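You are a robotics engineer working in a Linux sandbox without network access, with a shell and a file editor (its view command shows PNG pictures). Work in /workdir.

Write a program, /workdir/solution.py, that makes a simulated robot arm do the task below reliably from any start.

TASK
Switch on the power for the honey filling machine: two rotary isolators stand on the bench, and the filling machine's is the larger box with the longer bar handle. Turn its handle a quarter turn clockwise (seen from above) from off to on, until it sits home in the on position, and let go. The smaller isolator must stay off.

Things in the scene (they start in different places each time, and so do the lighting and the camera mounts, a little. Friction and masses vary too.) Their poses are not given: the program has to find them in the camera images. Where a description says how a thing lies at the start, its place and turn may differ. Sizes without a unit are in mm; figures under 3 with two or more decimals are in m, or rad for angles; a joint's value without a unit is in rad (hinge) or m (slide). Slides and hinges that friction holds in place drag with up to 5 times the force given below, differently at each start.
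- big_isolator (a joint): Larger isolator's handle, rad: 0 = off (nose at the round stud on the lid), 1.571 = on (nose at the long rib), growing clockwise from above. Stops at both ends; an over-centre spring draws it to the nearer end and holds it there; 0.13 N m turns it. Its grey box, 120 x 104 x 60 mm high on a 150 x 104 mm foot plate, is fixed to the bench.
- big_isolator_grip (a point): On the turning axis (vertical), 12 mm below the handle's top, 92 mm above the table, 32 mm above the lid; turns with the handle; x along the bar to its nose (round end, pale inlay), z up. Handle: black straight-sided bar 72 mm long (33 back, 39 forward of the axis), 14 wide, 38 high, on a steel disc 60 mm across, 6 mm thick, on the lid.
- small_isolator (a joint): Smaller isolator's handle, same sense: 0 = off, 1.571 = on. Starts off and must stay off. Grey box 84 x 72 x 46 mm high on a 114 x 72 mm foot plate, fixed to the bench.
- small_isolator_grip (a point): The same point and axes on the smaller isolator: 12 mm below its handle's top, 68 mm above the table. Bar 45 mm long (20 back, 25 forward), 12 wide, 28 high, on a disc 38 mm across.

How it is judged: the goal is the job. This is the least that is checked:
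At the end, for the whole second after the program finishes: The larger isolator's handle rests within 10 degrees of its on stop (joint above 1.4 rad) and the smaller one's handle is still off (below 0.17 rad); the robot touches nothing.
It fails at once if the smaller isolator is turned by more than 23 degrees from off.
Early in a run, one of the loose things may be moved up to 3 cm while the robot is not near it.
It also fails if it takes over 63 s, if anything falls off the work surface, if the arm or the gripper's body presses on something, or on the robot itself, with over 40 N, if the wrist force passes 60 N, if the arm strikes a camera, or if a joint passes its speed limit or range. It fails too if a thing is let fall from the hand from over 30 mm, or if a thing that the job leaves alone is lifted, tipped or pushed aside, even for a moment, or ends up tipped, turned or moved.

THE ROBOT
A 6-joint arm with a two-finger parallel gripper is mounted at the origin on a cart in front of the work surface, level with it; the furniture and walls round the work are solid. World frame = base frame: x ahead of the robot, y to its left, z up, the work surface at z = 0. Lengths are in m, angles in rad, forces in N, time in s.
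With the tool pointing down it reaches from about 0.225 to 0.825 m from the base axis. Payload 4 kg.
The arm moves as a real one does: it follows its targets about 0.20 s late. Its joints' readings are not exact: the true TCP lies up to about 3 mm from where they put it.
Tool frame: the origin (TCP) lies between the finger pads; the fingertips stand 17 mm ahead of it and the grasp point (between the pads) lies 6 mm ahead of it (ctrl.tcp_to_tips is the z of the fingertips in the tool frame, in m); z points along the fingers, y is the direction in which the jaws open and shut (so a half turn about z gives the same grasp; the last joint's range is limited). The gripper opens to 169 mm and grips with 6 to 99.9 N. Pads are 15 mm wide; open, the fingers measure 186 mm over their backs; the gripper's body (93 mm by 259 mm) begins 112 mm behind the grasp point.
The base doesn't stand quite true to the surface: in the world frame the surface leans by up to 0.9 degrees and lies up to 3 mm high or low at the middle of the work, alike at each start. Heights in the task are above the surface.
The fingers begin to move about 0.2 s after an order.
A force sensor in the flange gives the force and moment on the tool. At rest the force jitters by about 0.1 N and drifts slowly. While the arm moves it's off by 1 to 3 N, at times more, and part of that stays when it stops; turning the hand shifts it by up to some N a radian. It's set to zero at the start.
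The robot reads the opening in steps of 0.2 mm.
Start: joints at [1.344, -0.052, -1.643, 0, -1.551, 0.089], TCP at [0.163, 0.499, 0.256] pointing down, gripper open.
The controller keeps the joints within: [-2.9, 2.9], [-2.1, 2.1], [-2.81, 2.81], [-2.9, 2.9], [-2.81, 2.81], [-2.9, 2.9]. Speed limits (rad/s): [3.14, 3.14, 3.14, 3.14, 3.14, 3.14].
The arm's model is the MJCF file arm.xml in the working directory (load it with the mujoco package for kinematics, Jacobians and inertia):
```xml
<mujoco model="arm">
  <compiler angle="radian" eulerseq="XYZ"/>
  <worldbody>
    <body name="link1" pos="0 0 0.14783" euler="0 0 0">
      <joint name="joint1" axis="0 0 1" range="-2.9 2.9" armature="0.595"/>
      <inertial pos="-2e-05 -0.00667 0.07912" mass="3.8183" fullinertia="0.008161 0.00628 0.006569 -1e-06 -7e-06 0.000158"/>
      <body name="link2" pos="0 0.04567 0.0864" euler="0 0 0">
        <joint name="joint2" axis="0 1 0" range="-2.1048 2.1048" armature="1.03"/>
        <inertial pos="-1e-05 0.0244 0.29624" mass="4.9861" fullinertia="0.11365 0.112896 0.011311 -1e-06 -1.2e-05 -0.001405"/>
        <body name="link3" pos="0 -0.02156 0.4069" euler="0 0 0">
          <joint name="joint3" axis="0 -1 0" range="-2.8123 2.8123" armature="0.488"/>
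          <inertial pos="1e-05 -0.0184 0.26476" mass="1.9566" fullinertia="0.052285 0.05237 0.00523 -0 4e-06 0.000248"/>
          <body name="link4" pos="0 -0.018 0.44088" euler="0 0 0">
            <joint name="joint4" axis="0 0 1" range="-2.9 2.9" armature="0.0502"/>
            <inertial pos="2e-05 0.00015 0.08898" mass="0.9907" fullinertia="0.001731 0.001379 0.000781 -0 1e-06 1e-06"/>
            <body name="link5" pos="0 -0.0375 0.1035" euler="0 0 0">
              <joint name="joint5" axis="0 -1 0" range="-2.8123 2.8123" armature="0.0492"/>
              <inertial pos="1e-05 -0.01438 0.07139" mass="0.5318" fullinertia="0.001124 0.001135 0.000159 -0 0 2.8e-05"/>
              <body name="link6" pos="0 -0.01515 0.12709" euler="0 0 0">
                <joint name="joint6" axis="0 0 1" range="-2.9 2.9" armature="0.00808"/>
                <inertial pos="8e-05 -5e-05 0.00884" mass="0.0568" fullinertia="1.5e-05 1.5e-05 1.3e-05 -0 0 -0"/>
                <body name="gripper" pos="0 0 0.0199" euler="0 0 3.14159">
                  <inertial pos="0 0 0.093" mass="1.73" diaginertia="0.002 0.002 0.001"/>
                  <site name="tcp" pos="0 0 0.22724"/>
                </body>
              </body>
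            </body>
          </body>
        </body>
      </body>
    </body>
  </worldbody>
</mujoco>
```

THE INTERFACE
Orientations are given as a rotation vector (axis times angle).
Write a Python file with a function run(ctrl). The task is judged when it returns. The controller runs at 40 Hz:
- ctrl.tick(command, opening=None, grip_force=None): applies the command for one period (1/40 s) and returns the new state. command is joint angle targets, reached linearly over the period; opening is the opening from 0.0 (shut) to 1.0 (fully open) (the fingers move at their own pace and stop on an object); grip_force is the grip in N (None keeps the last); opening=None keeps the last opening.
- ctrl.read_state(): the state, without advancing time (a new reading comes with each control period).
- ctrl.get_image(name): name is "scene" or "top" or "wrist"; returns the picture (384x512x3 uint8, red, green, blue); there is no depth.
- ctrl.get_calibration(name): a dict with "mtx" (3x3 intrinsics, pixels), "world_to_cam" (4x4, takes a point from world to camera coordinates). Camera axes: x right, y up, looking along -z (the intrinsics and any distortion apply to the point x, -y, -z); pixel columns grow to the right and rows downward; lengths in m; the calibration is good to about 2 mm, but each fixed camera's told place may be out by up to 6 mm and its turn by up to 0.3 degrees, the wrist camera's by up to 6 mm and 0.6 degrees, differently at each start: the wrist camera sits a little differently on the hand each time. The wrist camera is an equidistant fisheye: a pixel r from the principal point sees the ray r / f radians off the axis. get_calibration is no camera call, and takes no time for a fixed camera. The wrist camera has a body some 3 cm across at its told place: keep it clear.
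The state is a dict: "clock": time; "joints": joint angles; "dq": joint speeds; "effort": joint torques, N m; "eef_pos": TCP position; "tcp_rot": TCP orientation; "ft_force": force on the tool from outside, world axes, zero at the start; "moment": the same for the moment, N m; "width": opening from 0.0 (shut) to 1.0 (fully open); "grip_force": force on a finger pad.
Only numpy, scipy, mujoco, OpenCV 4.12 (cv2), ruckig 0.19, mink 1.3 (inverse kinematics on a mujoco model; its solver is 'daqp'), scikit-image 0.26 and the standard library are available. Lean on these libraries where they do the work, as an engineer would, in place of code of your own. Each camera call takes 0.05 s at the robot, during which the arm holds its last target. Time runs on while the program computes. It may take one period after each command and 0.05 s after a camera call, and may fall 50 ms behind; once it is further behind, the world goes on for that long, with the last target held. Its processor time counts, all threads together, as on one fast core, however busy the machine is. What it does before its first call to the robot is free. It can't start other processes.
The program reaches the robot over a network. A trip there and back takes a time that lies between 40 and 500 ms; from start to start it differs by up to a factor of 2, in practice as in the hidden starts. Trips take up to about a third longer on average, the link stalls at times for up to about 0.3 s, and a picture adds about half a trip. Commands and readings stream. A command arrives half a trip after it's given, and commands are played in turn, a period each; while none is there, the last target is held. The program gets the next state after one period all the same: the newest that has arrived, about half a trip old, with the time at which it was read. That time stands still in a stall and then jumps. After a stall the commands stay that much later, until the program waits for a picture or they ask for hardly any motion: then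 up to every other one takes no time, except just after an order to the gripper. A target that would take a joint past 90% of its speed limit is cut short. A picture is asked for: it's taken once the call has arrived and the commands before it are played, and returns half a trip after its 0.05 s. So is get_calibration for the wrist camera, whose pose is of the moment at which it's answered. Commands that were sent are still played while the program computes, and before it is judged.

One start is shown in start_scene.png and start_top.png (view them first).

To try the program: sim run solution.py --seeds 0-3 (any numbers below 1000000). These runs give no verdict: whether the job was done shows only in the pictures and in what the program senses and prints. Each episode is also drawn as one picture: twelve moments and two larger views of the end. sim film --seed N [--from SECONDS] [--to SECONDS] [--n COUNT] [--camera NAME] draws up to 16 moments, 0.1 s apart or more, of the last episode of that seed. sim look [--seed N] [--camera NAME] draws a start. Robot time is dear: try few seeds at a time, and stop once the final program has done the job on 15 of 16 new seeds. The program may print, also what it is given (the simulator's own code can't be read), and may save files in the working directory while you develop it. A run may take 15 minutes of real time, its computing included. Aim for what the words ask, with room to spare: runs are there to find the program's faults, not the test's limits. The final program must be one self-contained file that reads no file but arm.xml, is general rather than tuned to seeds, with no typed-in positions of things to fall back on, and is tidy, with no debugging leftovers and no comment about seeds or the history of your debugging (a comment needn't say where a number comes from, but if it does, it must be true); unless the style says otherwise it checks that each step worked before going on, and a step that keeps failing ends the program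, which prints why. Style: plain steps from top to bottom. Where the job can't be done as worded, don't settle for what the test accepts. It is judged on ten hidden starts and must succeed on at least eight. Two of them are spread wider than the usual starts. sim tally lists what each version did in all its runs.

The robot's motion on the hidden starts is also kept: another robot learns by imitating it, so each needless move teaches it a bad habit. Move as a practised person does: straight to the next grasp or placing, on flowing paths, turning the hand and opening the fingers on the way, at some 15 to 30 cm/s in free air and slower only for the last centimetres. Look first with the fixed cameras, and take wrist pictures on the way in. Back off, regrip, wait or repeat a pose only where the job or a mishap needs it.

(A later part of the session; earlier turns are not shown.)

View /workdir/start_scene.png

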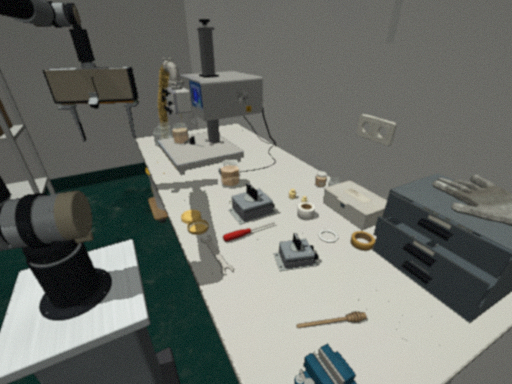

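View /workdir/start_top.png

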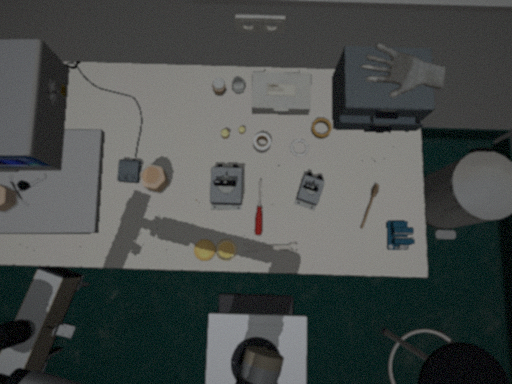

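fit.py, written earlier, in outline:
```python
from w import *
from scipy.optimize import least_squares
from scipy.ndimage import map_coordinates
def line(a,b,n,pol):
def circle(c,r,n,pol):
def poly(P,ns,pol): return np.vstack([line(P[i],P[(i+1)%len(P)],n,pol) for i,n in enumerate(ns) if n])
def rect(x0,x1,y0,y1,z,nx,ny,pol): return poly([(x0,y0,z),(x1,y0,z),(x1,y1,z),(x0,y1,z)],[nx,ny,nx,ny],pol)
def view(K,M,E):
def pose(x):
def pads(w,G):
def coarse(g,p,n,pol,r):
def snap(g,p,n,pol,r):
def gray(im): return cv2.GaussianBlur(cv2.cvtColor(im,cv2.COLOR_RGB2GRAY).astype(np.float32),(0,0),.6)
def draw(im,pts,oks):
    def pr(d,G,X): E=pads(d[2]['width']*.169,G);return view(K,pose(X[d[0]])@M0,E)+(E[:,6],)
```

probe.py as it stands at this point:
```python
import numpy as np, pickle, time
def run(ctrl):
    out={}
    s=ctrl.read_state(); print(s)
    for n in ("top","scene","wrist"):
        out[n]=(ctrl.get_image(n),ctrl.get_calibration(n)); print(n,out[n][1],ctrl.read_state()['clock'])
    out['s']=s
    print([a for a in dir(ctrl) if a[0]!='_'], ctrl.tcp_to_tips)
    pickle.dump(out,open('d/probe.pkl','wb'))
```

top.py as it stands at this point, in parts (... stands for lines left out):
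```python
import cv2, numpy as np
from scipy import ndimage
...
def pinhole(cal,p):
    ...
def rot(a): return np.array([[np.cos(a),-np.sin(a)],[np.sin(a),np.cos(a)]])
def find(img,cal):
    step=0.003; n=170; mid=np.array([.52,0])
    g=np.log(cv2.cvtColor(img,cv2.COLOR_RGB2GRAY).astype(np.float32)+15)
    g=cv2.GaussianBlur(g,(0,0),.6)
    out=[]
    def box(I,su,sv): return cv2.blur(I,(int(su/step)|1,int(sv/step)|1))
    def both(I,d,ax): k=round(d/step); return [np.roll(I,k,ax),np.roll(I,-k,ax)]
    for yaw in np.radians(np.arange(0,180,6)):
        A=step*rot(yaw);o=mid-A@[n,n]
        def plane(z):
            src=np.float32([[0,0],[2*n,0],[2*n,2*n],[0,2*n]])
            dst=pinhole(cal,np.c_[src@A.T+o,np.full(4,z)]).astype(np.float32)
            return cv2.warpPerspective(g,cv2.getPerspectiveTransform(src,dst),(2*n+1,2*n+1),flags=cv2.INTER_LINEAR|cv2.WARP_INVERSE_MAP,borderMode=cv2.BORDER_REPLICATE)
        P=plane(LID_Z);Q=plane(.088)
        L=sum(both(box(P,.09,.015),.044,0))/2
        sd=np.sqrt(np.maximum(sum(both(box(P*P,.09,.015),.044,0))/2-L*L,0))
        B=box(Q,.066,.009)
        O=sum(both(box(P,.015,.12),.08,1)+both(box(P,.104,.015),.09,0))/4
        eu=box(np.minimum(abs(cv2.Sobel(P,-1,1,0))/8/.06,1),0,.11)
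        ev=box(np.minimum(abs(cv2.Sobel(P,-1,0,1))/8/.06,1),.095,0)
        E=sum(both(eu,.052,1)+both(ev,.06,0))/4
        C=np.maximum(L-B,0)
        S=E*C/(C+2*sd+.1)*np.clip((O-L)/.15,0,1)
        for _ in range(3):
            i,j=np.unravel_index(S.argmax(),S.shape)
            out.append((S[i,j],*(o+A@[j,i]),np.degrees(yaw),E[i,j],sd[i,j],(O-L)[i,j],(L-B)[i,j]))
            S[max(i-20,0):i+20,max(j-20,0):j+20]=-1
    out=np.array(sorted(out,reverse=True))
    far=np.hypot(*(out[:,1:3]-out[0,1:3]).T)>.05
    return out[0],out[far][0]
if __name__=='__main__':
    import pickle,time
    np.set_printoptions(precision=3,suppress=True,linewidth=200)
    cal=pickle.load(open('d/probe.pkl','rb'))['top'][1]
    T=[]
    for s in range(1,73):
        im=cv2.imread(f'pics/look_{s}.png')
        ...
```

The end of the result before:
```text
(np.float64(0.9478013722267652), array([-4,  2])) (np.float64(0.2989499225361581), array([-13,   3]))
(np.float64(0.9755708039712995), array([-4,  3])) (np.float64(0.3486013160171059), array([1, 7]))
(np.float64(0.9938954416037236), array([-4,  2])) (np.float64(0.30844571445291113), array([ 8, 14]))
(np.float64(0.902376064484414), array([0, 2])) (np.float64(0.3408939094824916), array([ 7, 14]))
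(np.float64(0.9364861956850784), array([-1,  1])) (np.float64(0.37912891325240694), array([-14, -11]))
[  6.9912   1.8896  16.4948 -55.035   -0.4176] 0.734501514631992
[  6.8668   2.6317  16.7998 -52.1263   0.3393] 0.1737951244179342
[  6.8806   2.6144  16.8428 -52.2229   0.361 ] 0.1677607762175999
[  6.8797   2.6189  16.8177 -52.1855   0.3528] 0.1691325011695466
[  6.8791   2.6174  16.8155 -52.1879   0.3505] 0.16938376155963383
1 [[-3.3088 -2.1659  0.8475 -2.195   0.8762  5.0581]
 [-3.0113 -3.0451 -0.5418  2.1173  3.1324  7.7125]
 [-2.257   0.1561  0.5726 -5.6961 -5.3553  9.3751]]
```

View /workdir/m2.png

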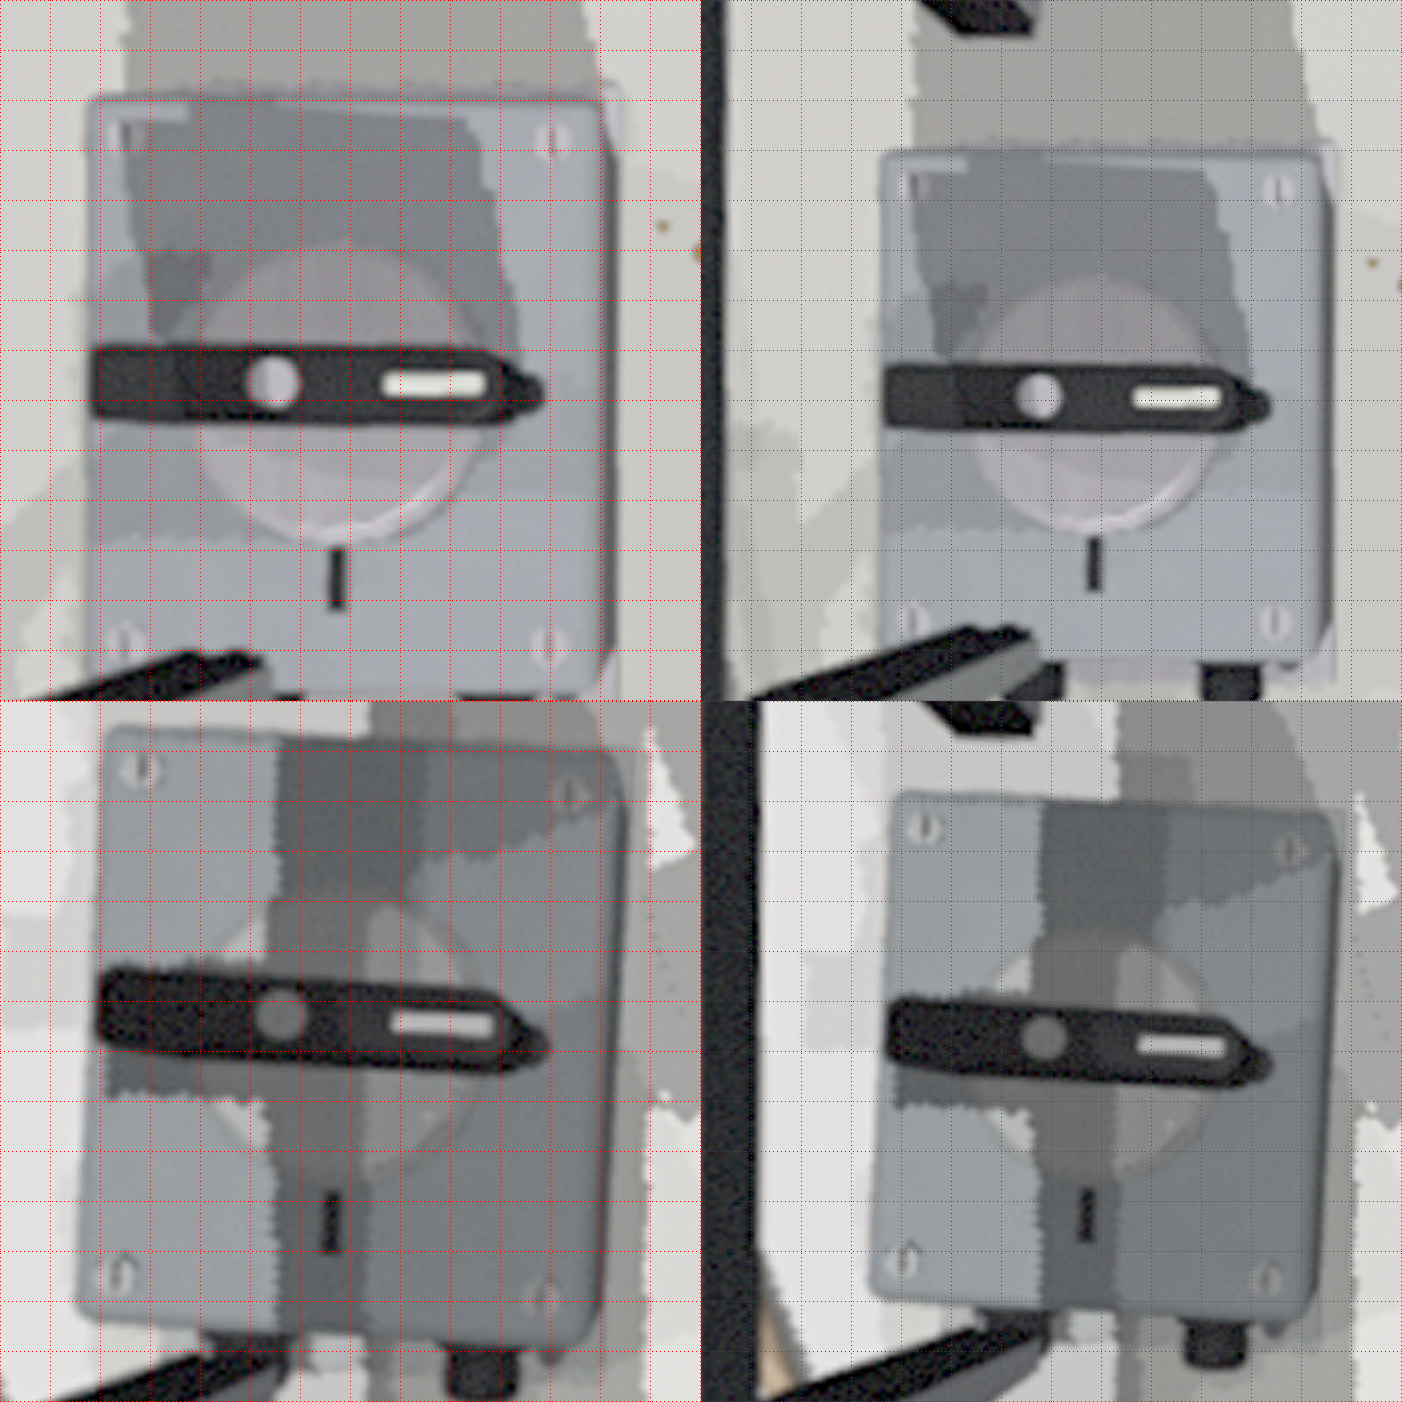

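```bash
cd /workdir; cat > solution.py <<'E'
"""Switch the larger of two rotary isolators from off to on.

The top camera finds the larger box. One wrist picture on the way in places the handle
relative to the finger pads. The hand grips the bar on its axis, turns it a quarter turn
clockwise, lets go and rises, and a second wrist picture confirms that the handle is home.

A hand pose is (x, y, z, yaw) of the TCP with the tool pointing down. Units: m, rad, N, s.
"""
import cv2
import mink
import mujoco
import numpy as np
from ruckig import InputParameter, Ruckig, Trajectory
from scipy.ndimage import map_coordinates
from scipy.optimize import least_squares
from scipy.spatial.transform import Rotation

# The larger isolator. Heights are above the bench; x runs to the nose of the handle when off.
LID_X, LID_Y, LID_Z = 0.104, 0.120, 0.060
DISC_RADIUS, DISC_Z = 0.030, 0.066
BAR_BACK, BAR_WIDTH, BAR_Z = 0.033, 0.014, 0.104
GRIP_Z = 0.092
ON = np.pi / 2
HOME_TOLERANCE = np.radians(4)

# The robot.
PERIOD = 1 / 40
FULL_GAP = 0.169
TCP_TO_GRASP = 0.006
REACH = (0.225, 0.825)
WRIST_LIMIT = 2.75

# How the job is done.
LOOK_HEIGHT = 0.057  # of the hand above its gripping pose
LOOK_GAP = 0.120
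CLEAR_GAP = 0.040
GRIP_FORCE = 40.0
FORCE_LIMIT = 35.0
SPEED = 0.28
TURN_RATE = 0.9
TRIES = 3


class StepFailed(Exception):
    """A step did not work; the message says why."""


# ---------------------------------------------------------------- geometry

def transform(position, rotvec):
    matrix = np.eye(4)
    matrix[:3, :3] = Rotation.from_rotvec(rotvec).as_matrix()
    matrix[:3, 3] = position
    return matrix


def apply(matrix, points):
    return points @ matrix[:3, :3].T + matrix[:3, 3]


def hand_frame(state):
    return transform(state["eef_pos"], state["tcp_rot"])


def pinhole(mtx, points):
    """Pixels of points given in the frame of a fixed camera."""
    return mtx[:2, 2] + mtx.diagonal()[:2] * points[:, :2] * [1, -1] / -points[:, 2:]


def fisheye(mtx, points):
    """Pixels of points given in the frame of the wrist camera."""
    radius = np.maximum(np.linalg.norm(points[:, :2], axis=1, keepdims=True), 1e-9)
    angle = np.arctan2(radius, -points[:, 2:])
    return mtx[:2, 2] + mtx.diagonal()[:2] * points[:, :2] * [1, -1] * angle / radius


# ---------------------------------------------------------------- top camera

def find_large_lid(image, calibration):
    """Return (score, x, y, yaw) of the best match within reach; yaw is modulo a half turn.

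    A match is an even rectangle of the larger lid's size with sharp sides, darker than the
    bench round it and with a dark bar across its middle.
    """
    cell, half = 0.003, 170
    size = 2 * half + 1
    corners = np.float32([[0, 0], [size, 0], [size, size], [0, size]])
    grey = cv2.cvtColor(image, cv2.COLOR_RGB2GRAY).astype(np.float32)
    grey = cv2.GaussianBlur(np.log(grey + 15), (0, 0), 0.6)

    def plan_view(grid, z):
        world = apply(grid, np.c_[(corners - half) * cell, np.full(4, z)])
        pixels = pinhole(calibration["mtx"], apply(calibration["world_to_cam"], world))
        warp = cv2.getPerspectiveTransform(np.float32(pixels), corners)
        return cv2.warpPerspective(grey, warp, (size, size), borderMode=cv2.BORDER_REPLICATE)

    def strips(view, size_x, size_y, dx=0.0, dy=0.0):
        """Mean over two rectangles, at (dx, dy) and (-dx, -dy) from each cell."""
        mean = cv2.blur(view, (int(size_x / cell) | 1, int(size_y / cell) | 1))
        shift = np.rint(np.array([dy, dx]) / cell).astype(int)
        return (np.roll(mean, shift, (0, 1)) + np.roll(mean, -shift, (0, 1))) / 2

    def sharpness(view, dx, dy):
        return np.minimum(2 * np.abs(cv2.Sobel(view, -1, dx, dy)), 1)

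    best = (0.0, 0.0, 0.0, 0.0)
    for yaw in np.radians(np.arange(0, 180, 6)):
        grid = transform([np.mean(REACH), 0, 0], [0, 0, yaw])
        view = plan_view(grid, LID_Z)
        lid = strips(view, 0.090, 0.015, dy=0.044)
        unevenness = np.sqrt(np.maximum(strips(view ** 2, 0.090, 0.015, dy=0.044) - lid ** 2, 0))
        bar = strips(plan_view(grid, GRIP_Z - 0.004), 0.066, 0.009)
        bench = (strips(view, 0.015, LID_Y, dx=0.08) + strips(view, LID_X, 0.015, dy=0.09)) / 2
        sides = (strips(sharpness(view, 1, 0), 0, LID_Y - 0.01, dx=LID_X / 2)
                 + strips(sharpness(view, 0, 1), LID_X - 0.01, 0, dy=LID_Y / 2)) / 2
        contrast = np.maximum(lid - bar, 0)
        score = (sides * contrast / (contrast + 2 * unevenness + 0.1)
                 * np.clip((bench - lid) / 0.15, 0, 1))
        rows, columns = np.nonzero(score > max(best[0], 0.2))
        places = apply(grid, np.c_[columns - half, rows - half, 0 * rows] * cell)[:, :2]
        for value, (x, y) in zip(score[rows, columns], places):
            if value > best[0] and x > REACH[0] and np.hypot(x, y) < REACH[1]:
                best = (value, x, y, yaw)
    return best


# ---------------------------------------------------------------- wrist camera
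# A model is a table of edge points, one per row: position (3), direction (3), and the sign
# of the brightness step from inside to outside. Outlines run anticlockwise as they are seen.

DARK, PALE = 1, -1


def line(start, end, count, sign):
    step = np.subtract(end, start)
    points = start + step * ((np.arange(count) + 0.5) / count)[:, None]
    return np.c_[points, np.tile(np.r_[step / np.linalg.norm(step), sign], (count, 1))]


def polygon(corners, counts, sign):
    ends = np.roll(corners, -1, axis=0)
    return np.vstack([line(*side, sign) for side in zip(corners, ends, counts)])


def rectangle(x0, x1, y0, y1, z, count_x, count_y, sign):
    corners = [(x0, y0, z), (x1, y0, z), (x1, y1, z), (x0, y1, z)]
    return polygon(corners, [count_x, count_y] * 2, sign)


def circle(centre, radius, count, sign):
    angle = np.arange(count) * 2 * np.pi / count
    cos, sin, zero = np.cos(angle), np.sin(angle), np.zeros(count)
    return np.c_[centre + radius * np.c_[cos, sin, zero], -sin, cos, zero, zero + sign]


def moved(matrix, edges):
    return np.c_[apply(matrix, edges[:, :3]), edges[:, 3:6] @ matrix[:3, :3].T, edges[:, 6]]


def pad_edges(gap):
    """Outlines of the two black pads in the tool frame (sizes measured in wrist pictures)."""
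    x, face, back, tip, root = 0.0069, gap / 2 + 0.0003, gap / 2 + 0.003, 0.017, -0.052
    corners = np.array([(x, back, tip), (x, face, tip), (-x, face, tip),
                        (-x, face, root), (-x, back, root), (x, back, root)])
    counts = [1, 8, 20, 2, 8, 20]
    return np.vstack([polygon(corners, counts, DARK),
                      polygon(corners * [1, -1, 1], counts, -DARK)])


def lid_edges():
    """Rib, screws and disc (the small features were measured in wrist pictures)."""
    screws = [circle((x, y, LID_Z + 0.001), 0.004, 10, PALE)
              for x in (-0.0425, 0.0425) for y in (-0.0505, 0.0505)]
    rib = rectangle(-0.0017, 0.0017, -0.0435, -0.031, LID_Z + 0.001, 2, 8, DARK)
    return np.vstack([*screws, rib, circle((0, 0, DISC_Z - 0.002), DISC_RADIUS, 24, PALE)])


def bar_edges(eye):
    """Cap, inlay and long sides of the handle, for a camera at eye in the handle's frame."""
    edges = [circle((0, 0, BAR_Z), 0.0045, 20, PALE),
             rectangle(0.019, 0.0365, -0.002, 0.002, BAR_Z, 10, 3, PALE)]
    for side in (-1, 1):
        # A side that faces the camera ends at the disc, one that faces away at the top.
        y = side * BAR_WIDTH / 2
        z = DISC_Z if side * eye[1] > BAR_WIDTH / 2 else BAR_Z - 0.001
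        ends = [(-BAR_BACK + 0.003, y, z), (0.028, y, z)][::-side]
        edges.append(line(*ends, 20, DARK))
    return np.vstack(edges)


class WristPicture:
    """A wrist picture to which edge models can be fitted."""

    def __init__(self, image, mtx):
        self.mtx = mtx
        grey = cv2.cvtColor(image, cv2.COLOR_RGB2GRAY).astype(np.float32)
        self.grey = cv2.GaussianBlur(grey, (0, 0), 0.6)
        shade = cv2.GaussianBlur(np.log(self.grey + 10), (0, 0), 1.0)
        self.slopes = cv2.Sobel(shade, -1, 1, 0), cv2.Sobel(shade, -1, 0, 1)

    def project(self, edges):
        """Pixels of edge points, and the normals that point to their brighter side."""
        pixels = fisheye(self.mtx, edges[:, :3])
        along = fisheye(self.mtx, edges[:, :3] + 1e-4 * edges[:, 3:6]) - pixels
        along *= edges[:, 6:] / np.linalg.norm(along, axis=1, keepdims=True)
        return pixels, along[:, ::-1] * [-1, 1]

    def best_shift(self, edges, reach):
        """Return (score, pixel shift) of the best placing of the edges within reach pixels."""
        window = (2 * reach + 1, 2 * reach + 1)
        score = np.zeros(window, np.float32)
        for pixel, normal in zip(*self.project(edges)):
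            dx, dy = (cv2.getRectSubPix(slope, window, np.rint(pixel)) for slope in self.slopes)
            score += cv2.addWeighted(dx, normal[0], dy, normal[1], 0).clip(-0.8, 0.8)
        _, top, _, place = cv2.minMaxLoc(score)
        return top, np.array(place) - reach

    def snap(self, pixels, normals, reach):
        """Move each pixel along its normal onto the strongest step; say which found one."""
        offsets = np.arange(-reach - 0.75, reach + 0.76, 0.25)
        samples = pixels[:, None] + offsets[:, None] * normals[:, None]
        profile = map_coordinates(self.grey, [samples[..., 1], samples[..., 0]], order=1)
        step, offsets = profile[:, 4:] - profile[:, :-4], offsets[2:-2]
        peak, height = offsets[step.argmax(axis=1)], step.max(axis=1)
        found = (np.abs(peak) <= reach) & (height > 1.5 + 0.04 * profile.mean(axis=1))
        near_peak = np.abs(offsets - peak[:, None]) <= 1
        weight = np.maximum(step - 0.6 * height[:, None], 0) * near_peak + 1e-9
        return pixels + normals * (weight @ offsets / weight.sum(axis=1))[:, None], found

    def fit(self, model, guesses, spread, reach):
        """Fit model(parameters), an edge table in the camera frame, from the best of guesses.

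        spread is the expected error of each parameter. Returns the parameters and the share
        of edge points that then lie on an edge in the picture.
        """
        placings = [(*self.best_shift(model(guess)[::2], reach), guess) for guess in guesses]
        _, shift, guess = max(placings, key=lambda placing: placing[0])
        pixels, normals = self.project(model(guess))
        targets, found = pixels + shift, np.ones(len(pixels), bool)

        def misses(change):
            pixels = fisheye(self.mtx, model(guess + change * spread)[:, :3])
            return np.sum((pixels - targets) * normals, axis=1)[found]

        change = np.zeros(len(spread))
        for loss, snap_reach in (("linear", 3), ("soft_l1", 2), ("cauchy", 1.5), ("cauchy", 1)):
            change = least_squares(lambda c: np.r_[misses(c) / 0.5, c / 2], change,
                                   loss=loss, ftol=1e-3).x
            pixels, normals = self.project(model(guess + change * spread))
            targets, found = self.snap(pixels, normals, snap_reach)
        return guess + change * spread, found.mean()


def fit_camera_mount(picture, told_mount, gap):
    """Correct the told tool-to-camera transform by the pads; also return the fit's quality."""
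    pads = pad_edges(gap)

    def mount(error):
        return transform(error[:3], error[3:]) @ told_mount

    spread = np.array([0.002] * 3 + [0.003] * 3)
    error, quality = picture.fit(lambda e: moved(mount(e), pads), [np.zeros(6)], spread, 16)
    return mount(error), quality


def fit_isolator(picture, world_to_cam, guesses):
    """Fit (x, y, z of the grip point, lean about x and y, yaw of the box, handle angle)."""
    lid = lid_edges()
    eye = np.linalg.inv(world_to_cam)[:3, 3]
    from_grip = transform([0, 0, -GRIP_Z], [0, 0, 0])

    def model(p):
        grip = transform(p[:3], [p[3], p[4], 0]) @ from_grip
        box = grip @ transform([0, 0, 0], [0, 0, p[5]])
        handle = grip @ transform([0, 0, 0], [0, 0, p[5] - p[6]])
        bar = bar_edges(apply(np.linalg.inv(handle), eye))
        return np.vstack([moved(world_to_cam @ box, lid), moved(world_to_cam @ handle, bar)])

    spread = np.array([0.02, 0.02, 0.004, 0.005, 0.005, 0.1, 0.1])
    return picture.fit(model, guesses, spread, 32)


# ---------------------------------------------------------------- motion

def ease(share):
    """Minimum-jerk progress from 0 to 1."""
    s = np.clip(share, 0, 1)
    return s ** 3 * (10 - 15 * s + 6 * s ** 2)


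def ticks(duration):
    return np.arange(1, np.ceil(duration / PERIOD) + 1) * PERIOD


class Arm:
    """Streams hand poses and finger gaps to the robot and watches the wrist force."""

    def __init__(self, ctrl, model):
        self.ctrl = ctrl
        self.state = ctrl.read_state()
        self.joints = mink.Configuration(model, self.state["joints"])
        self.task = mink.FrameTask("tcp", "site", position_cost=1.0, orientation_cost=1.0)
        hand = hand_frame(self.state)
        self.pose = np.r_[hand[:3, 3], np.arctan2(hand[1, 0], hand[0, 0])]

    @property
    def gap(self):
        return self.state["width"] * FULL_GAP

    @property
    def force(self):
        return np.linalg.norm(self.state["ft_force"])

    def step(self, pose, gap):
        self.pose = np.array(pose)
        target = transform(pose[:3], [0, 0, pose[3]]) @ np.diag([1, -1, -1, 1])
        self.task.set_target(mink.SE3.from_matrix(target))
        for _ in range(2):
            velocity = mink.solve_ik(self.joints, [self.task], PERIOD, "daqp", damping=1e-9)
            self.joints.integrate_inplace(velocity, PERIOD)
        self.state = self.ctrl.tick(self.joints.q, gap / FULL_GAP, GRIP_FORCE)

    def travel(self, goal, gap):
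        """Cross the bench in a straight line that curves down onto goal."""
        start = self.pose
        distance = max(np.linalg.norm((goal - start)[:2]), 0.2 * abs(goal[3] - start[3]), 0.01)
        limits, crossing = InputParameter(1), Trajectory(1)
        limits.target_position = [distance]
        limits.max_velocity, limits.max_acceleration, limits.max_jerk = [SPEED], [0.6], [2.5]
        Ruckig(1).calculate(limits, crossing)
        # The descent outlasts the crossing, so the arm has settled sideways when it ends.
        duration = crossing.duration + 0.6
        sinking = min(duration, 1.8)
        for t in ticks(duration):
            across = crossing.at_time(min(t, crossing.duration))[0][0] / distance
            down = ease(1 - (duration - t) / sinking)
            self.step(start + (goal - start) * [across, across, down, across], gap)

    def glide(self, goal, duration, gap, lead=1.0, guarded=True):
        """Ease to goal, with x, y and yaw done after the share lead of the time.

        Returns False if it was guarded and stopped for too much force.
        """
        start = self.pose
        for t in ticks(duration):
            across, down = ease(t / duration / lead), ease(t / duration)
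            self.step(start + (goal - start) * [across, across, down, across], gap)
            if guarded and self.force > FORCE_LIMIT:
                return False
        return True

    def work_fingers(self, gap, done):
        """Hold the pose and order a gap until done() is true; return False on a timeout."""
        for _ in ticks(2.5):
            self.step(self.pose, gap)
            if done():
                return True
        return False


def grip_yaw(x, y, bar_yaw, turn, present_yaw):
    """The nearest hand yaw along the bar that leaves the last joint room for the turn."""
    options = bar_yaw + np.pi * np.arange(-3, 4)
    wrist = np.arctan2(y, x) - options
    options = options[(wrist > -WRIST_LIMIT) & (wrist + turn < WRIST_LIMIT)]
    return options[np.argmin(np.abs(options - present_yaw))]


# ---------------------------------------------------------------- the steps

def find_from_above(ctrl):
    calibration = ctrl.get_calibration("top")
    for _ in range(TRIES):
        score, x, y, yaw = find_large_lid(ctrl.get_image("top"), calibration)
        if score > 0.33:
            print(f"Larger isolator seen at ({x:.3f}, {y:.3f}), match {score:.2f}.")
            return x, y, yaw
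    raise StepFailed("the top camera does not show the larger isolator")


def measure(ctrl, mtx, mount, guesses, correct_mount=False):
    """Take a wrist picture; return the isolator's parameters and the camera mount used."""
    for _ in range(TRIES):
        picture = WristPicture(ctrl.get_image("wrist"), mtx)
        state = ctrl.read_state()
        used = mount
        if correct_mount:
            used, quality = fit_camera_mount(picture, mount, state["width"] * FULL_GAP)
            if quality < 0.6:
                problem = f"the finger pads (match {quality:.2f})"
                continue
        isolator, quality = fit_isolator(picture, used @ np.linalg.inv(hand_frame(state)), guesses)
        if quality > 0.55:
            print(f"Handle at {np.degrees(isolator[6]):.1f} degrees, match {quality:.2f}.")
            return isolator, used
        problem = f"the larger isolator (match {quality:.2f})"
    raise StepFailed(f"the wrist camera cannot make out {problem}")


def grip_and_turn(arm, isolator):
    """Go down, grip the bar on its axis and turn it to on. Returns what went wrong, if anything."""
    x, y, z, _, _, box_yaw, angle = isolator
    turn = ON - angle
    grip = np.array([x, y, z + TCP_TO_GRASP, grip_yaw(x, y, box_yaw - angle, turn, arm.pose[3])])
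    duration = 1.0 + 1.5 * abs(grip[3] - arm.pose[3])
    if not arm.glide(grip, duration, CLEAR_GAP, lead=0.55):
        return "the fingers met something on the way down"

    closed = arm.work_fingers(0.0, lambda: arm.state["grip_force"] > 0.6 * GRIP_FORCE)
    if not closed or abs(arm.gap - BAR_WIDTH) > 0.004:
        return f"the fingers closed to {1000 * arm.gap:.1f} mm, which is not the bar"

    if not arm.glide(grip - [0, 0, 0, turn], max(turn / TURN_RATE, 0.6), 0.0):
        return f"the turn took {arm.force:.0f} N at the wrist"
    return None


def let_go_and_rise(arm, height):
    if not arm.work_fingers(CLEAR_GAP, lambda: arm.gap > BAR_WIDTH + 0.006):
        raise StepFailed("the fingers do not open")
    arm.glide(np.r_[arm.pose[:2], height, arm.pose[3]], 0.9, CLEAR_GAP, guarded=False)


def switch_on(ctrl):
    arm = Arm(ctrl, MODEL)

    # 1. Note the wrist camera's told mount while the arm is still, and find the larger box.
    wrist = ctrl.get_calibration("wrist")
    mtx, mount = wrist["mtx"], wrist["world_to_cam"] @ hand_frame(arm.state)
    x, y, yaw = find_from_above(ctrl)

    # 2. Move over the handle, with the jaws across it.
    height = GRIP_Z + TCP_TO_GRASP + LOOK_HEIGHT
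    arm.travel(np.array([x, y, height, grip_yaw(x, y, yaw, ON, arm.pose[3])]), LOOK_GAP)

    # 3. Measure the handle against the pads. The nose may be at either end.
    guesses = [np.array([x, y, GRIP_Z, 0, 0, yaw + flip + error, 0])
               for flip in (0, np.pi) for error in np.radians([-8, -4, 0, 4, 8])]
    isolator, mount = measure(ctrl, mtx, mount, guesses, correct_mount=True)

    for _ in range(TRIES):
        # 4. Grip, turn, let go and rise clear.
        problem = grip_and_turn(arm, isolator)
        let_go_and_rise(arm, height)
        if problem:
            print(f"Mishap: {problem}.")

        # 5. Look whether the handle sits home; if not, go again from where it is.
        guesses = [np.r_[isolator[:6], angle] for angle in np.linspace(0, ON, 13)]
        isolator, _ = measure(ctrl, mtx, mount, guesses)
        if isolator[6] > ON - HOME_TOLERANCE:
            print("The larger isolator is on.")
            return
    raise StepFailed(f"the handle is not home after {TRIES} tries")


MODEL = mujoco.MjModel.from_xml_path("arm.xml")


def run(ctrl):
    try:
        switch_on(ctrl)
    except StepFailed as failure:
        print(f"Stopped: {failure}.")
E
cat > off.py <<'E'
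import solution as S, pickle,glob,time,numpy as np,cv2
from fit import draw
np.set_printoptions(precision=2,suppress=True,linewidth=160)
for f in sorted(glob.glob('d/p2*')):
    o=pickle.load(open(f,'rb'));K=o['wcal0']['mtx'];M=o['wcal0']['world_to_cam']@S.hand_frame(o['s0'])
    t=time.process_time();sc,x,y,yaw=S.find_large_lid(*o['top']);print(sc,x,y,yaw,time.process_time()-t)
    for im,s in o['w']:
        t=time.process_time()
        P=S.WristPicture(im,K);m,q=S.fit_camera_mount(P,M,s['width']*.169);t1=time.process_time()
        g=[np.array([x, y, .092, 0, 0, yaw + flip + e, 0]) for flip in (0, np.pi) for e in np.radians([-8, -4, 0, 4, 8])]
        p,q2=S.fit_isolator(P,m@np.linalg.inv(S.hand_frame(s)),g)
        print(np.linalg.inv(m)[:3,3]*1e3,round(q,2),p[:3]*1e3,np.degrees(p[3:]),round(q2,2),t1-t,time.process_time()-t1)
o=pickle.load(open('d/probe.pkl','rb'))
def ray(c,u,v):
    T=np.linalg.inv(c['world_to_cam']);K=c['mtx'];return T[:3,3],T[:3,:3]@[(u-K[0,2])/K[0,0],-(v-K[1,2])/K[0,0],-1]
a,d=ray(o['scene'][1],388,187);b,e=ray(o['top'][1],341,97);t=np.linalg.lstsq(np.c_[d,-e],b-a,rcond=None)[0];print('cabinet corner',a+t[0]*d,b+t[1]*e)
E
OMP_NUM_THREADS=1 python off.py
```

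```text
0.46626914 0.5433492497864499 0.14588113322933322 1.4660765716752369 0.330185394
[  74.21   24.64 -206.92] 0.99 [552.99 138.35  89.14] [ 0.21  0.66 84.08  0.07] 0.85 0.04246361899999984 0.1657929010000001
[  74.11   24.51 -206.9 ] 0.99 [547.11 142.26  89.26] [ 0.25  0.74 83.84  0.03] 0.88 0.03259967499999994 0.13722536499999993
[  74.19   25.73 -206.81] 1.0 [546.78 142.11  89.82] [ 0.12  1.08 83.46 -0.06] 0.86 0.03398104000000002 0.140390786
0.75183356 0.5488036038514306 -0.25153605793938205 0.8377580409572782 0.3187296129999999
[  71.67   23.85 -206.03] 0.94 [ 549.42 -255.97   90.24] [ 0.07  0.87 45.06 -0.13] 0.76 0.034230769999999744 0.1420195470000003
[  70.95   24.1  -206.35] 0.95 [ 544.64 -250.7    89.78] [ 0.35  0.31 44.88  0.24] 0.71 0.029884345999999784 0.13061117000000033
[  71.17   24.74 -206.25] 0.95 [ 544.73 -250.7    92.16] [ 0.25  0.75 44.7   0.23] 0.79 0.036083191999999986 0.12031691700000025
cabinet corner [ 0.79 -0.25  0.21] [ 0.77 -0.23  0.2 ]
```

```bash
cd /workdir; cat > wrap.txt <<'E'

import pickle
_run=run
class _C:
    def __init__(s,c): s.c=c;s.log=[];s.im=[]
    def __getattr__(s,n): return getattr(s.c,n)
    def tick(s,q,o=None,f=None):
        r=s.c.tick(q,o,f);s.log.append((np.array(q),o,r));return r
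    def get_image(s,n):
        i=s.c.get_image(n);s.im.append((n,i,s.c.read_state()));return i
_fi=fit_isolator;_F=[]
def fit_isolator(p,w,g):
    r=_fi(p,w,g);_F.append((r,w));print(np.round(r[0][:3]*1e3,1),np.round(np.degrees(r[0][3:]),1));return r
def run(ctrl):
    c=_C(ctrl);_run(c)
    pickle.dump(dict(log=c.log,im=c.im,fits=_F,top=ctrl.get_calibration('top')),open('d/r_%.3f_%.3f.pkl'%tuple(_F[0][0][0][:2]),'wb'))
E
cat > pl.py <<'E'
import pickle,sys,numpy as np,solution as S
np.set_printoptions(precision=2,suppress=True,linewidth=170,sign=' ',floatmode='fixed')
o=pickle.load(open(sys.argv[1],'rb'));c=o['fits'][0][0][0][:3]
k0=[i for i,l in enumerate(o['log']) if l[1]<.5][0]
for q,op,s in o['log'][k0-8::4]:
    T=S.hand_frame(s);R=T[:3,:3]
    print('%.2f'%s['clock'],'%.2f'%op,(s['eef_pos']-c)*1e3,'yaw %.1f'%np.degrees(np.arctan2(R[1,0],R[0,0])),'gap %.1f g %.0f'%(s['width']*169,s['grip_force']),'F',R.T@s['ft_force'],'Mz %.3f'%s['moment'][2])
E
cat solution.py wrap.txt > dev.py; sim run dev.py --seeds 7; python pl.py d/r_*.pkl
```

```text
seed 7: ran (12.83 s, 0.31 s of it while the program computed)
  peaks (forces smoothed over 0.04 s; joint_speed as a share of its limit): {'wrist_N': 4.59, 'joint_speed': 0.52}
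  printed:
    Larger isolator seen at (0.549, -0.252), match 0.75.
    [ 544.7 -250.6   89. ] [ 0.1  1.  45.   0.4]
    Handle at 0.4 degrees, match 0.79.
    [ 544.9 -248.6   93.4] [-0.4  0.2 44.8 89.7]
    Handle at 89.7 degrees, match 0.73.
    The larger isolator is on.
seed 7 drawn, picture: /workdir/pics/film_4_7.png
1 run
4.98 0.71 [ 3.45 -0.05 96.45] yaw 48.0 gap 120.0 g 0 F [-0.25  2.50 -1.30] Mz -0.007
5.08 0.71 [ 4.46 -0.94 88.01] yaw 48.0 gap 120.0 g 0 F [-0.36  1.03 -0.73] Mz -0.010
5.78 0.24 [ 4.10 -0.96 66.28] yaw 48.0 gap 120.0 g 0 F [-0.47  1.07 -0.63] Mz 0.001
5.88 0.24 [ 4.11 -0.97 66.17] yaw 48.0 gap 120.0 g 0 F [-0.52  1.14 -0.29] Mz 0.001
5.97 0.24 [ 4.11 -0.97 66.11] yaw 48.0 gap 120.0 g 0 F [-0.91  1.29 -0.18] Mz -0.004
6.08 0.24 [ 4.11 -0.96 66.07] yaw 48.0 gap 120.0 g 0 F [-0.78  1.32 -0.32] Mz -0.005
6.17 0.24 [ 4.10 -0.96 66.04] yaw 48.0 gap 120.0 g 0 F [-0.70  0.97 -0.18] Mz -0.008
6.28 0.24 [ 4.05 -0.96 65.74] yaw 48.0 gap 119.7 g 0 F [-0.50  1.10 -1.21] Mz -0.007
6.38 0.24 [ 3.68 -0.87 64.22] yaw 47.7 gap 102.5 g 0 F [-1.27  0.95 -0.75] Mz 0.002
6.47 0.24 [ 2.85 -0.68 60.68] yaw 47.0 gap 78.1 g 0 F [-0.85  1.41 -1.37] Mz -0.026
6.58 0.24 [ 1.82 -0.44 55.20] yaw 46.2 gap 53.1 g 0 F [-1.16  1.53 -0.88] Mz -0.004
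6.67 0.24 [ 1.02 -0.27 47.72] yaw 45.4 gap 41.6 g 0 F [-0.78  1.78 -0.63] Mz -0.007
6.78 0.24 [ 0.46 -0.13 38.44] yaw 45.0 gap 40.2 g 0 F [-1.64  1.84 -0.45] Mz -0.026
6.88 0.00 [ 0.15 -0.05 28.81] yaw 44.8 gap 40.1 g 0 F [-1.26  2.21 -0.13] Mz -0.006
6.97 0.00 [-0.03  0.00 20.17] yaw 44.7 gap 40.1 g 0 F [-1.49  1.24 -1.14] Mz -0.021
7.08 0.00 [-0.11  0.03 13.53] yaw 44.7 gap 40.1 g 0 F [-1.19  1.96  0.02] Mz -0.007
7.17 0.00 [-0.11  0.02  9.37] yaw 44.7 gap 40.1 g 0 F [-0.72  1.13 -0.43] Mz -0.002
7.28 0.00 [-0.03 -0.01  7.41] yaw 44.7 gap 40.1 g 0 F [-0.54  1.85 -0.52] Mz -0.014
7.38 0.00 [ 0.06 -0.04  6.66] yaw 44.7 gap 39.7 g 0 F [-0.82  1.14 -0.78] Mz -0.010
7.47 0.00 [ 0.09 -0.05  6.37] yaw 44.7 gap 22.5 g 0 F [-0.37  1.24 -0.48] Mz 0.004
7.58 0.00 [ 0.58 -0.51  6.32] yaw 44.7 gap 13.9 g 40 F [-2.29  3.51 -1.45] Mz 0.058
7.67 0.00 [ 0.57 -0.51  6.31] yaw 44.7 gap 13.9 g 40 F [-1.67  3.75 -2.37] Mz 0.102
7.78 0.00 [ 0.57 -0.51  6.31] yaw 44.7 gap 13.9 g 40 F [-2.16  3.41 -2.48] Mz 0.098
7.88 0.00 [ 0.57 -0.51  6.31] yaw 44.7 gap 13.9 g 40 F [-1.96  3.54 -2.52] Mz 0.077
7.97 0.00 [ 0.57 -0.51  6.31] yaw 44.7 gap 13.9 g 40 F [-2.08  3.29 -2.47] Mz 0.108
8.07 0.00 [ 0.57 -0.51  6.31] yaw 44.5 gap 13.9 g 40 F [-1.67  3.45 -2.16] Mz 0.130
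8.18 0.00 [ 0.56 -0.50  6.30] yaw 43.7 gap 13.9 g 40 F [-2.25  3.11 -2.16] Mz 0.136
8.28 0.00 [ 0.53 -0.48  6.30] yaw 41.9 gap 13.9 g 40 F [-1.74  3.40 -2.39] Mz 0.141
8.38 0.00 [ 0.49 -0.44  6.30] yaw 38.7 gap 13.9 g 40 F [-1.36  3.15 -2.16] Mz 0.141
8.47 0.00 [ 0.42 -0.38  6.30] yaw 34.0 gap 13.9 g 40 F [-1.09  2.67 -3.39] Mz 0.159
8.57 0.00 [ 0.36 -0.28  6.30] yaw 27.8 gap 13.9 g 40 F [-0.75  2.96 -3.78] Mz 0.145
8.68 0.00 [ 0.29 -0.15  6.30] yaw 20.2 gap 13.9 g 40 F [-0.70  2.94 -3.45] Mz 0.128
8.78 0.00 [ 0.24  0.01  6.30] yaw 11.7 gap 13.9 g 40 F [-0.92  4.49 -3.96] Mz 0.097
8.88 0.00 [ 0.21  0.19  6.30] yaw 2.5 gap 13.9 g 40 F [-0.16  5.39 -3.68] Mz 0.077
8.97 0.00 [ 0.21  0.37  6.30] yaw -6.7 gap 13.9 g 40 F [ 0.25  4.24 -3.62] Mz 0.053
9.07 0.00 [ 0.23  0.55  6.30] yaw -15.6 gap 13.9 g 40 F [ 0.09  4.17 -3.65] Mz 0.004
9.18 0.00 [ 0.27  0.71  6.30] yaw -23.8 gap 13.9 g 40 F [ 1.14  5.68 -2.63] Mz -0.044
9.28 0.00 [ 0.32  0.84  6.30] yaw -30.7 gap 13.9 g 40 F [ 1.40  6.26 -2.15] Mz -0.056
9.38 0.24 [ 0.38  0.95  6.30] yaw -36.3 gap 13.9 g 40 F [ 1.23  6.20 -3.24] Mz -0.093
9.47 0.24 [ 0.42  1.02  6.30] yaw -40.5 gap 13.9 g 40 F [ 1.81  6.28 -3.00] Mz -0.097
9.57 0.24 [ 0.45  1.07  6.30] yaw -43.0 gap 13.9 g 40 F [ 1.83  5.17 -2.67] Mz -0.103
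9.68 0.24 [ 0.48  1.09  6.28] yaw -44.2 gap 13.9 g 40 F [ 2.72  6.00 -3.57] Mz -0.108
9.78 0.24 [ 0.49  1.10  6.29] yaw -44.6 gap 13.9 g 40 F [ 2.46  6.36 -3.01] Mz -0.127
9.88 0.24 [ 0.49  1.35  5.46] yaw -44.8 gap 25.9 g 0 F [ 2.28  6.58 -0.37] Mz -0.104
9.97 0.24 [-0.53  1.23  5.28] yaw -44.9 gap 38.2 g 0 F [ 2.04  6.07 -0.00] Mz -0.077
10.07 0.24 [-0.87  0.52  5.28] yaw -45.0 gap 39.7 g 0 F [ 1.39  6.50 -0.11] Mz -0.080
10.18 0.24 [-1.32 -0.45  5.28] yaw -45.1 gap 39.9 g 0 F [ 1.59  6.55  0.71] Mz -0.073
10.28 0.24 [-1.33 -0.47  5.28] yaw -45.1 gap 40.1 g 0 F [ 1.34  6.05  0.64] Mz -0.074
10.38 0.24 [-1.38 -0.57  5.28] yaw -45.1 gap 40.1 g 0 F [ 1.28  6.70  0.52] Mz -0.086
10.47 0.24 [-1.93 -0.36  5.64] yaw -45.1 gap 40.1 g 0 F [ 1.39  6.26  1.77] Mz -0.072
10.57 0.24 [-2.06 -0.12 10.61] yaw -45.1 gap 40.1 g 0 F [ 1.58  6.93  0.45] Mz -0.083
10.68 0.24 [-1.17 -0.08 20.09] yaw -45.1 gap 40.1 g 0 F [ 1.24  6.39 -0.06] Mz -0.097
```

View /workdir/pics/film_4_7.png

```bash
cd /workdir; python - <<'E'
s=open('solution.py').read()
a=s.index("        rows, columns = np.nonzero");b=s.index("    return best\n")
s=s[:a]+'''        x, y = (row[0] * across + row[1] * across[:, None] + row[3] for row in np.float32(grid[:2]))
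        score[(x < REACH[0]) | (x ** 2 + y ** 2 > REACH[1] ** 2)] = 0
        top = np.unravel_index(score.argmax(), score.shape)
        matches.append((float(score[top]), float(x[top]), float(y[top]), yaw))
    return max(matches)
'''+s[b+len("    return best\n"):]
s=s.replace("    best = (0.0, 0.0, 0.0, 0.0)\n","    matches = []\n")
s=s.replace("    corners = np.float32([[0, 0], [size","    across = np.arange(-half, half + 1, dtype=np.float32) * cell\n    corners = np.float32([[0, 0], [size")
open('solution.py','w').write(s)
E
for s in $(seq 73 130); do sim look --seed $s --camera top >/dev/null; done
cat > t2.py <<'E'
import solution as S,pickle,cv2,numpy as np,time
cal=pickle.load(open('d/probe.pkl','rb'))['top'][1];T=[];R=[]
t=time.process_time()
for s in range(1,131):
    im=cv2.imread(f'pics/look_{s}.png');b=S.find_large_lid(im[...,::-1].copy(),cal);R.append((s,*b))
    P=S.apply(S.transform([b[1],b[2],.06],[0,0,b[3]]),np.array([[1,1,0],[1,-1,0],[-1,-1,0],[-1,1,0]])*[.052,.06,0])
    cv2.polylines(im,[(S.pinhole(cal['mtx'],S.apply(cal['world_to_cam'],P))*8).astype(np.int32)],True,(0,0,255),1,cv2.LINE_AA,3)
    cv2.putText(im,str(s),(152,122),0,.45,(255,0,0));T.append(im[110:270,150:390])
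print((time.process_time()-t)/130)
R=np.array(R);R[:,4]=np.degrees(R[:,4]);np.set_printoptions(precision=3,suppress=True)
print(R[R[:,1].argsort()[:8]])
for k in (2,3,4):print(R[R[:,k].argsort()[[0,1,-3,-2,-1]]])
T=T[66:];cv2.imwrite('m.png',np.vstack([np.hstack(T[i:i+8]) for i in range(0,64,8)]))
E
python t2.py
```

View /workdir/m.png

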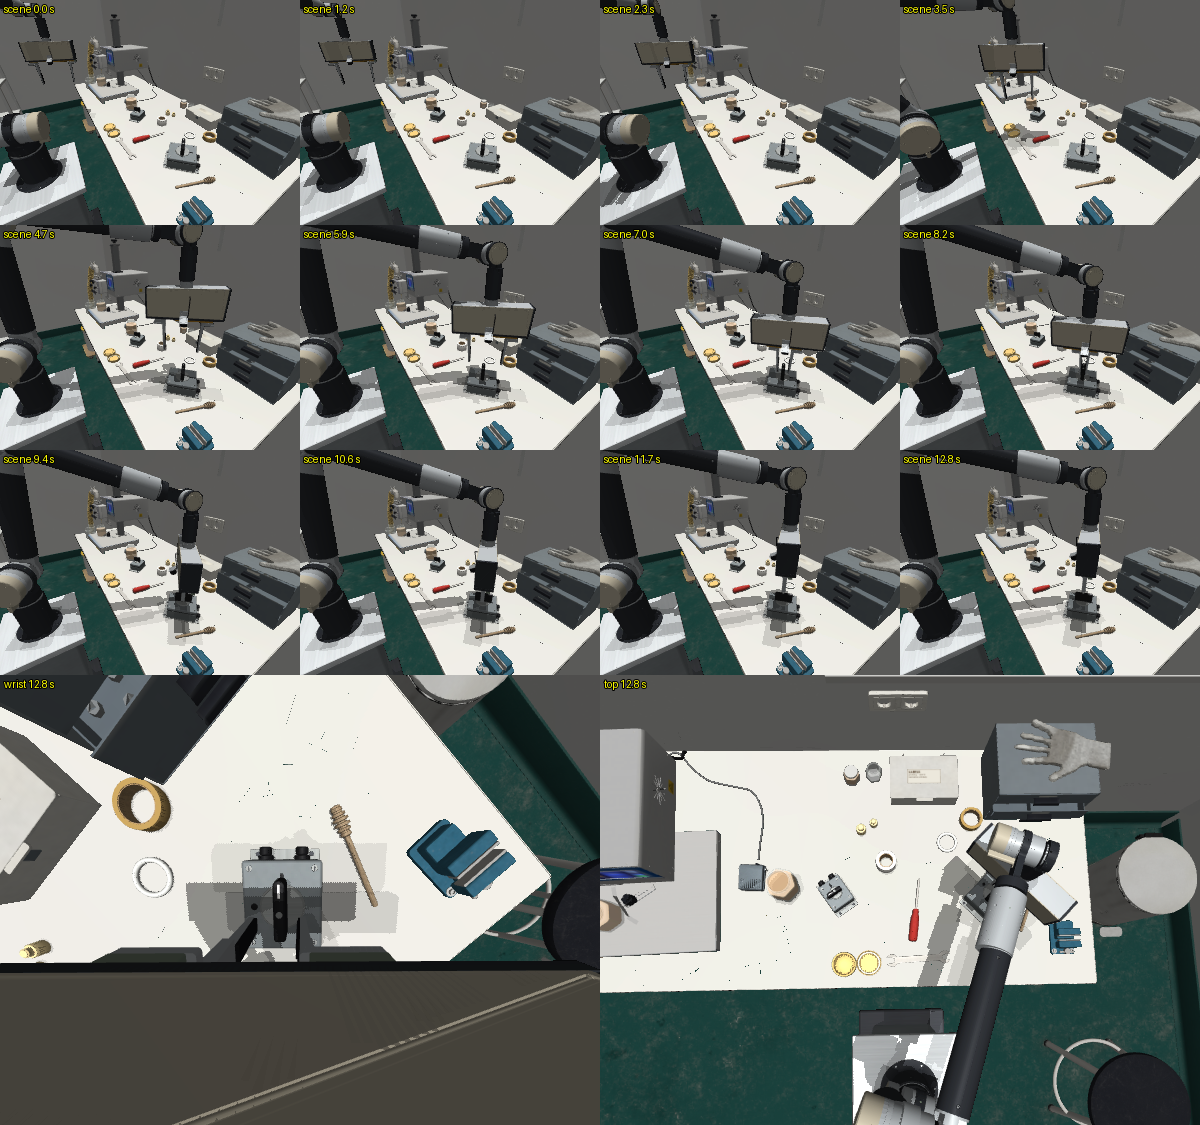

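```text
0.31941093663076925
[[ 70.      0.45    0.504   0.147  90.   ]
 [ 25.      0.465   0.535   0.153  84.   ]
 [111.      0.539   0.555   0.027  90.   ]
 [106.      0.561   0.482  -0.089  84.   ]
 [ 20.      0.582   0.534  -0.206  84.   ]
 [ 90.      0.591   0.615   0.181  96.   ]
 [ 54.      0.597   0.48   -0.056  96.   ]
 [ 86.      0.613   0.501   0.051  90.   ]]
[[ 37.      0.734   0.389  -0.213 102.   ]
 [  5.      0.752   0.402  -0.222  84.   ]
 [117.      0.676   0.607   0.177  66.   ]
 [ 76.      0.666   0.609   0.151  96.   ]
 [ 90.      0.591   0.615   0.181  96.   ]]
[[ 58.      0.723   0.593  -0.279  54.   ]
 [ 77.      0.785   0.568  -0.279  66.   ]
 [ 90.      0.591   0.615   0.181  96.   ]
 [ 69.      0.718   0.523   0.196 102.   ]
 [ 34.      0.656   0.507   0.201  90.   ]]
[[ 21.      0.676   0.518   0.075  42.   ]
 [112.      0.694   0.48    0.157  42.   ]
 [126.      0.786   0.547   0.165 120.   ]
 [ 97.      0.649   0.487   0.124 126.   ]
 [ 73.      0.694   0.529  -0.149 138.   ]]
```

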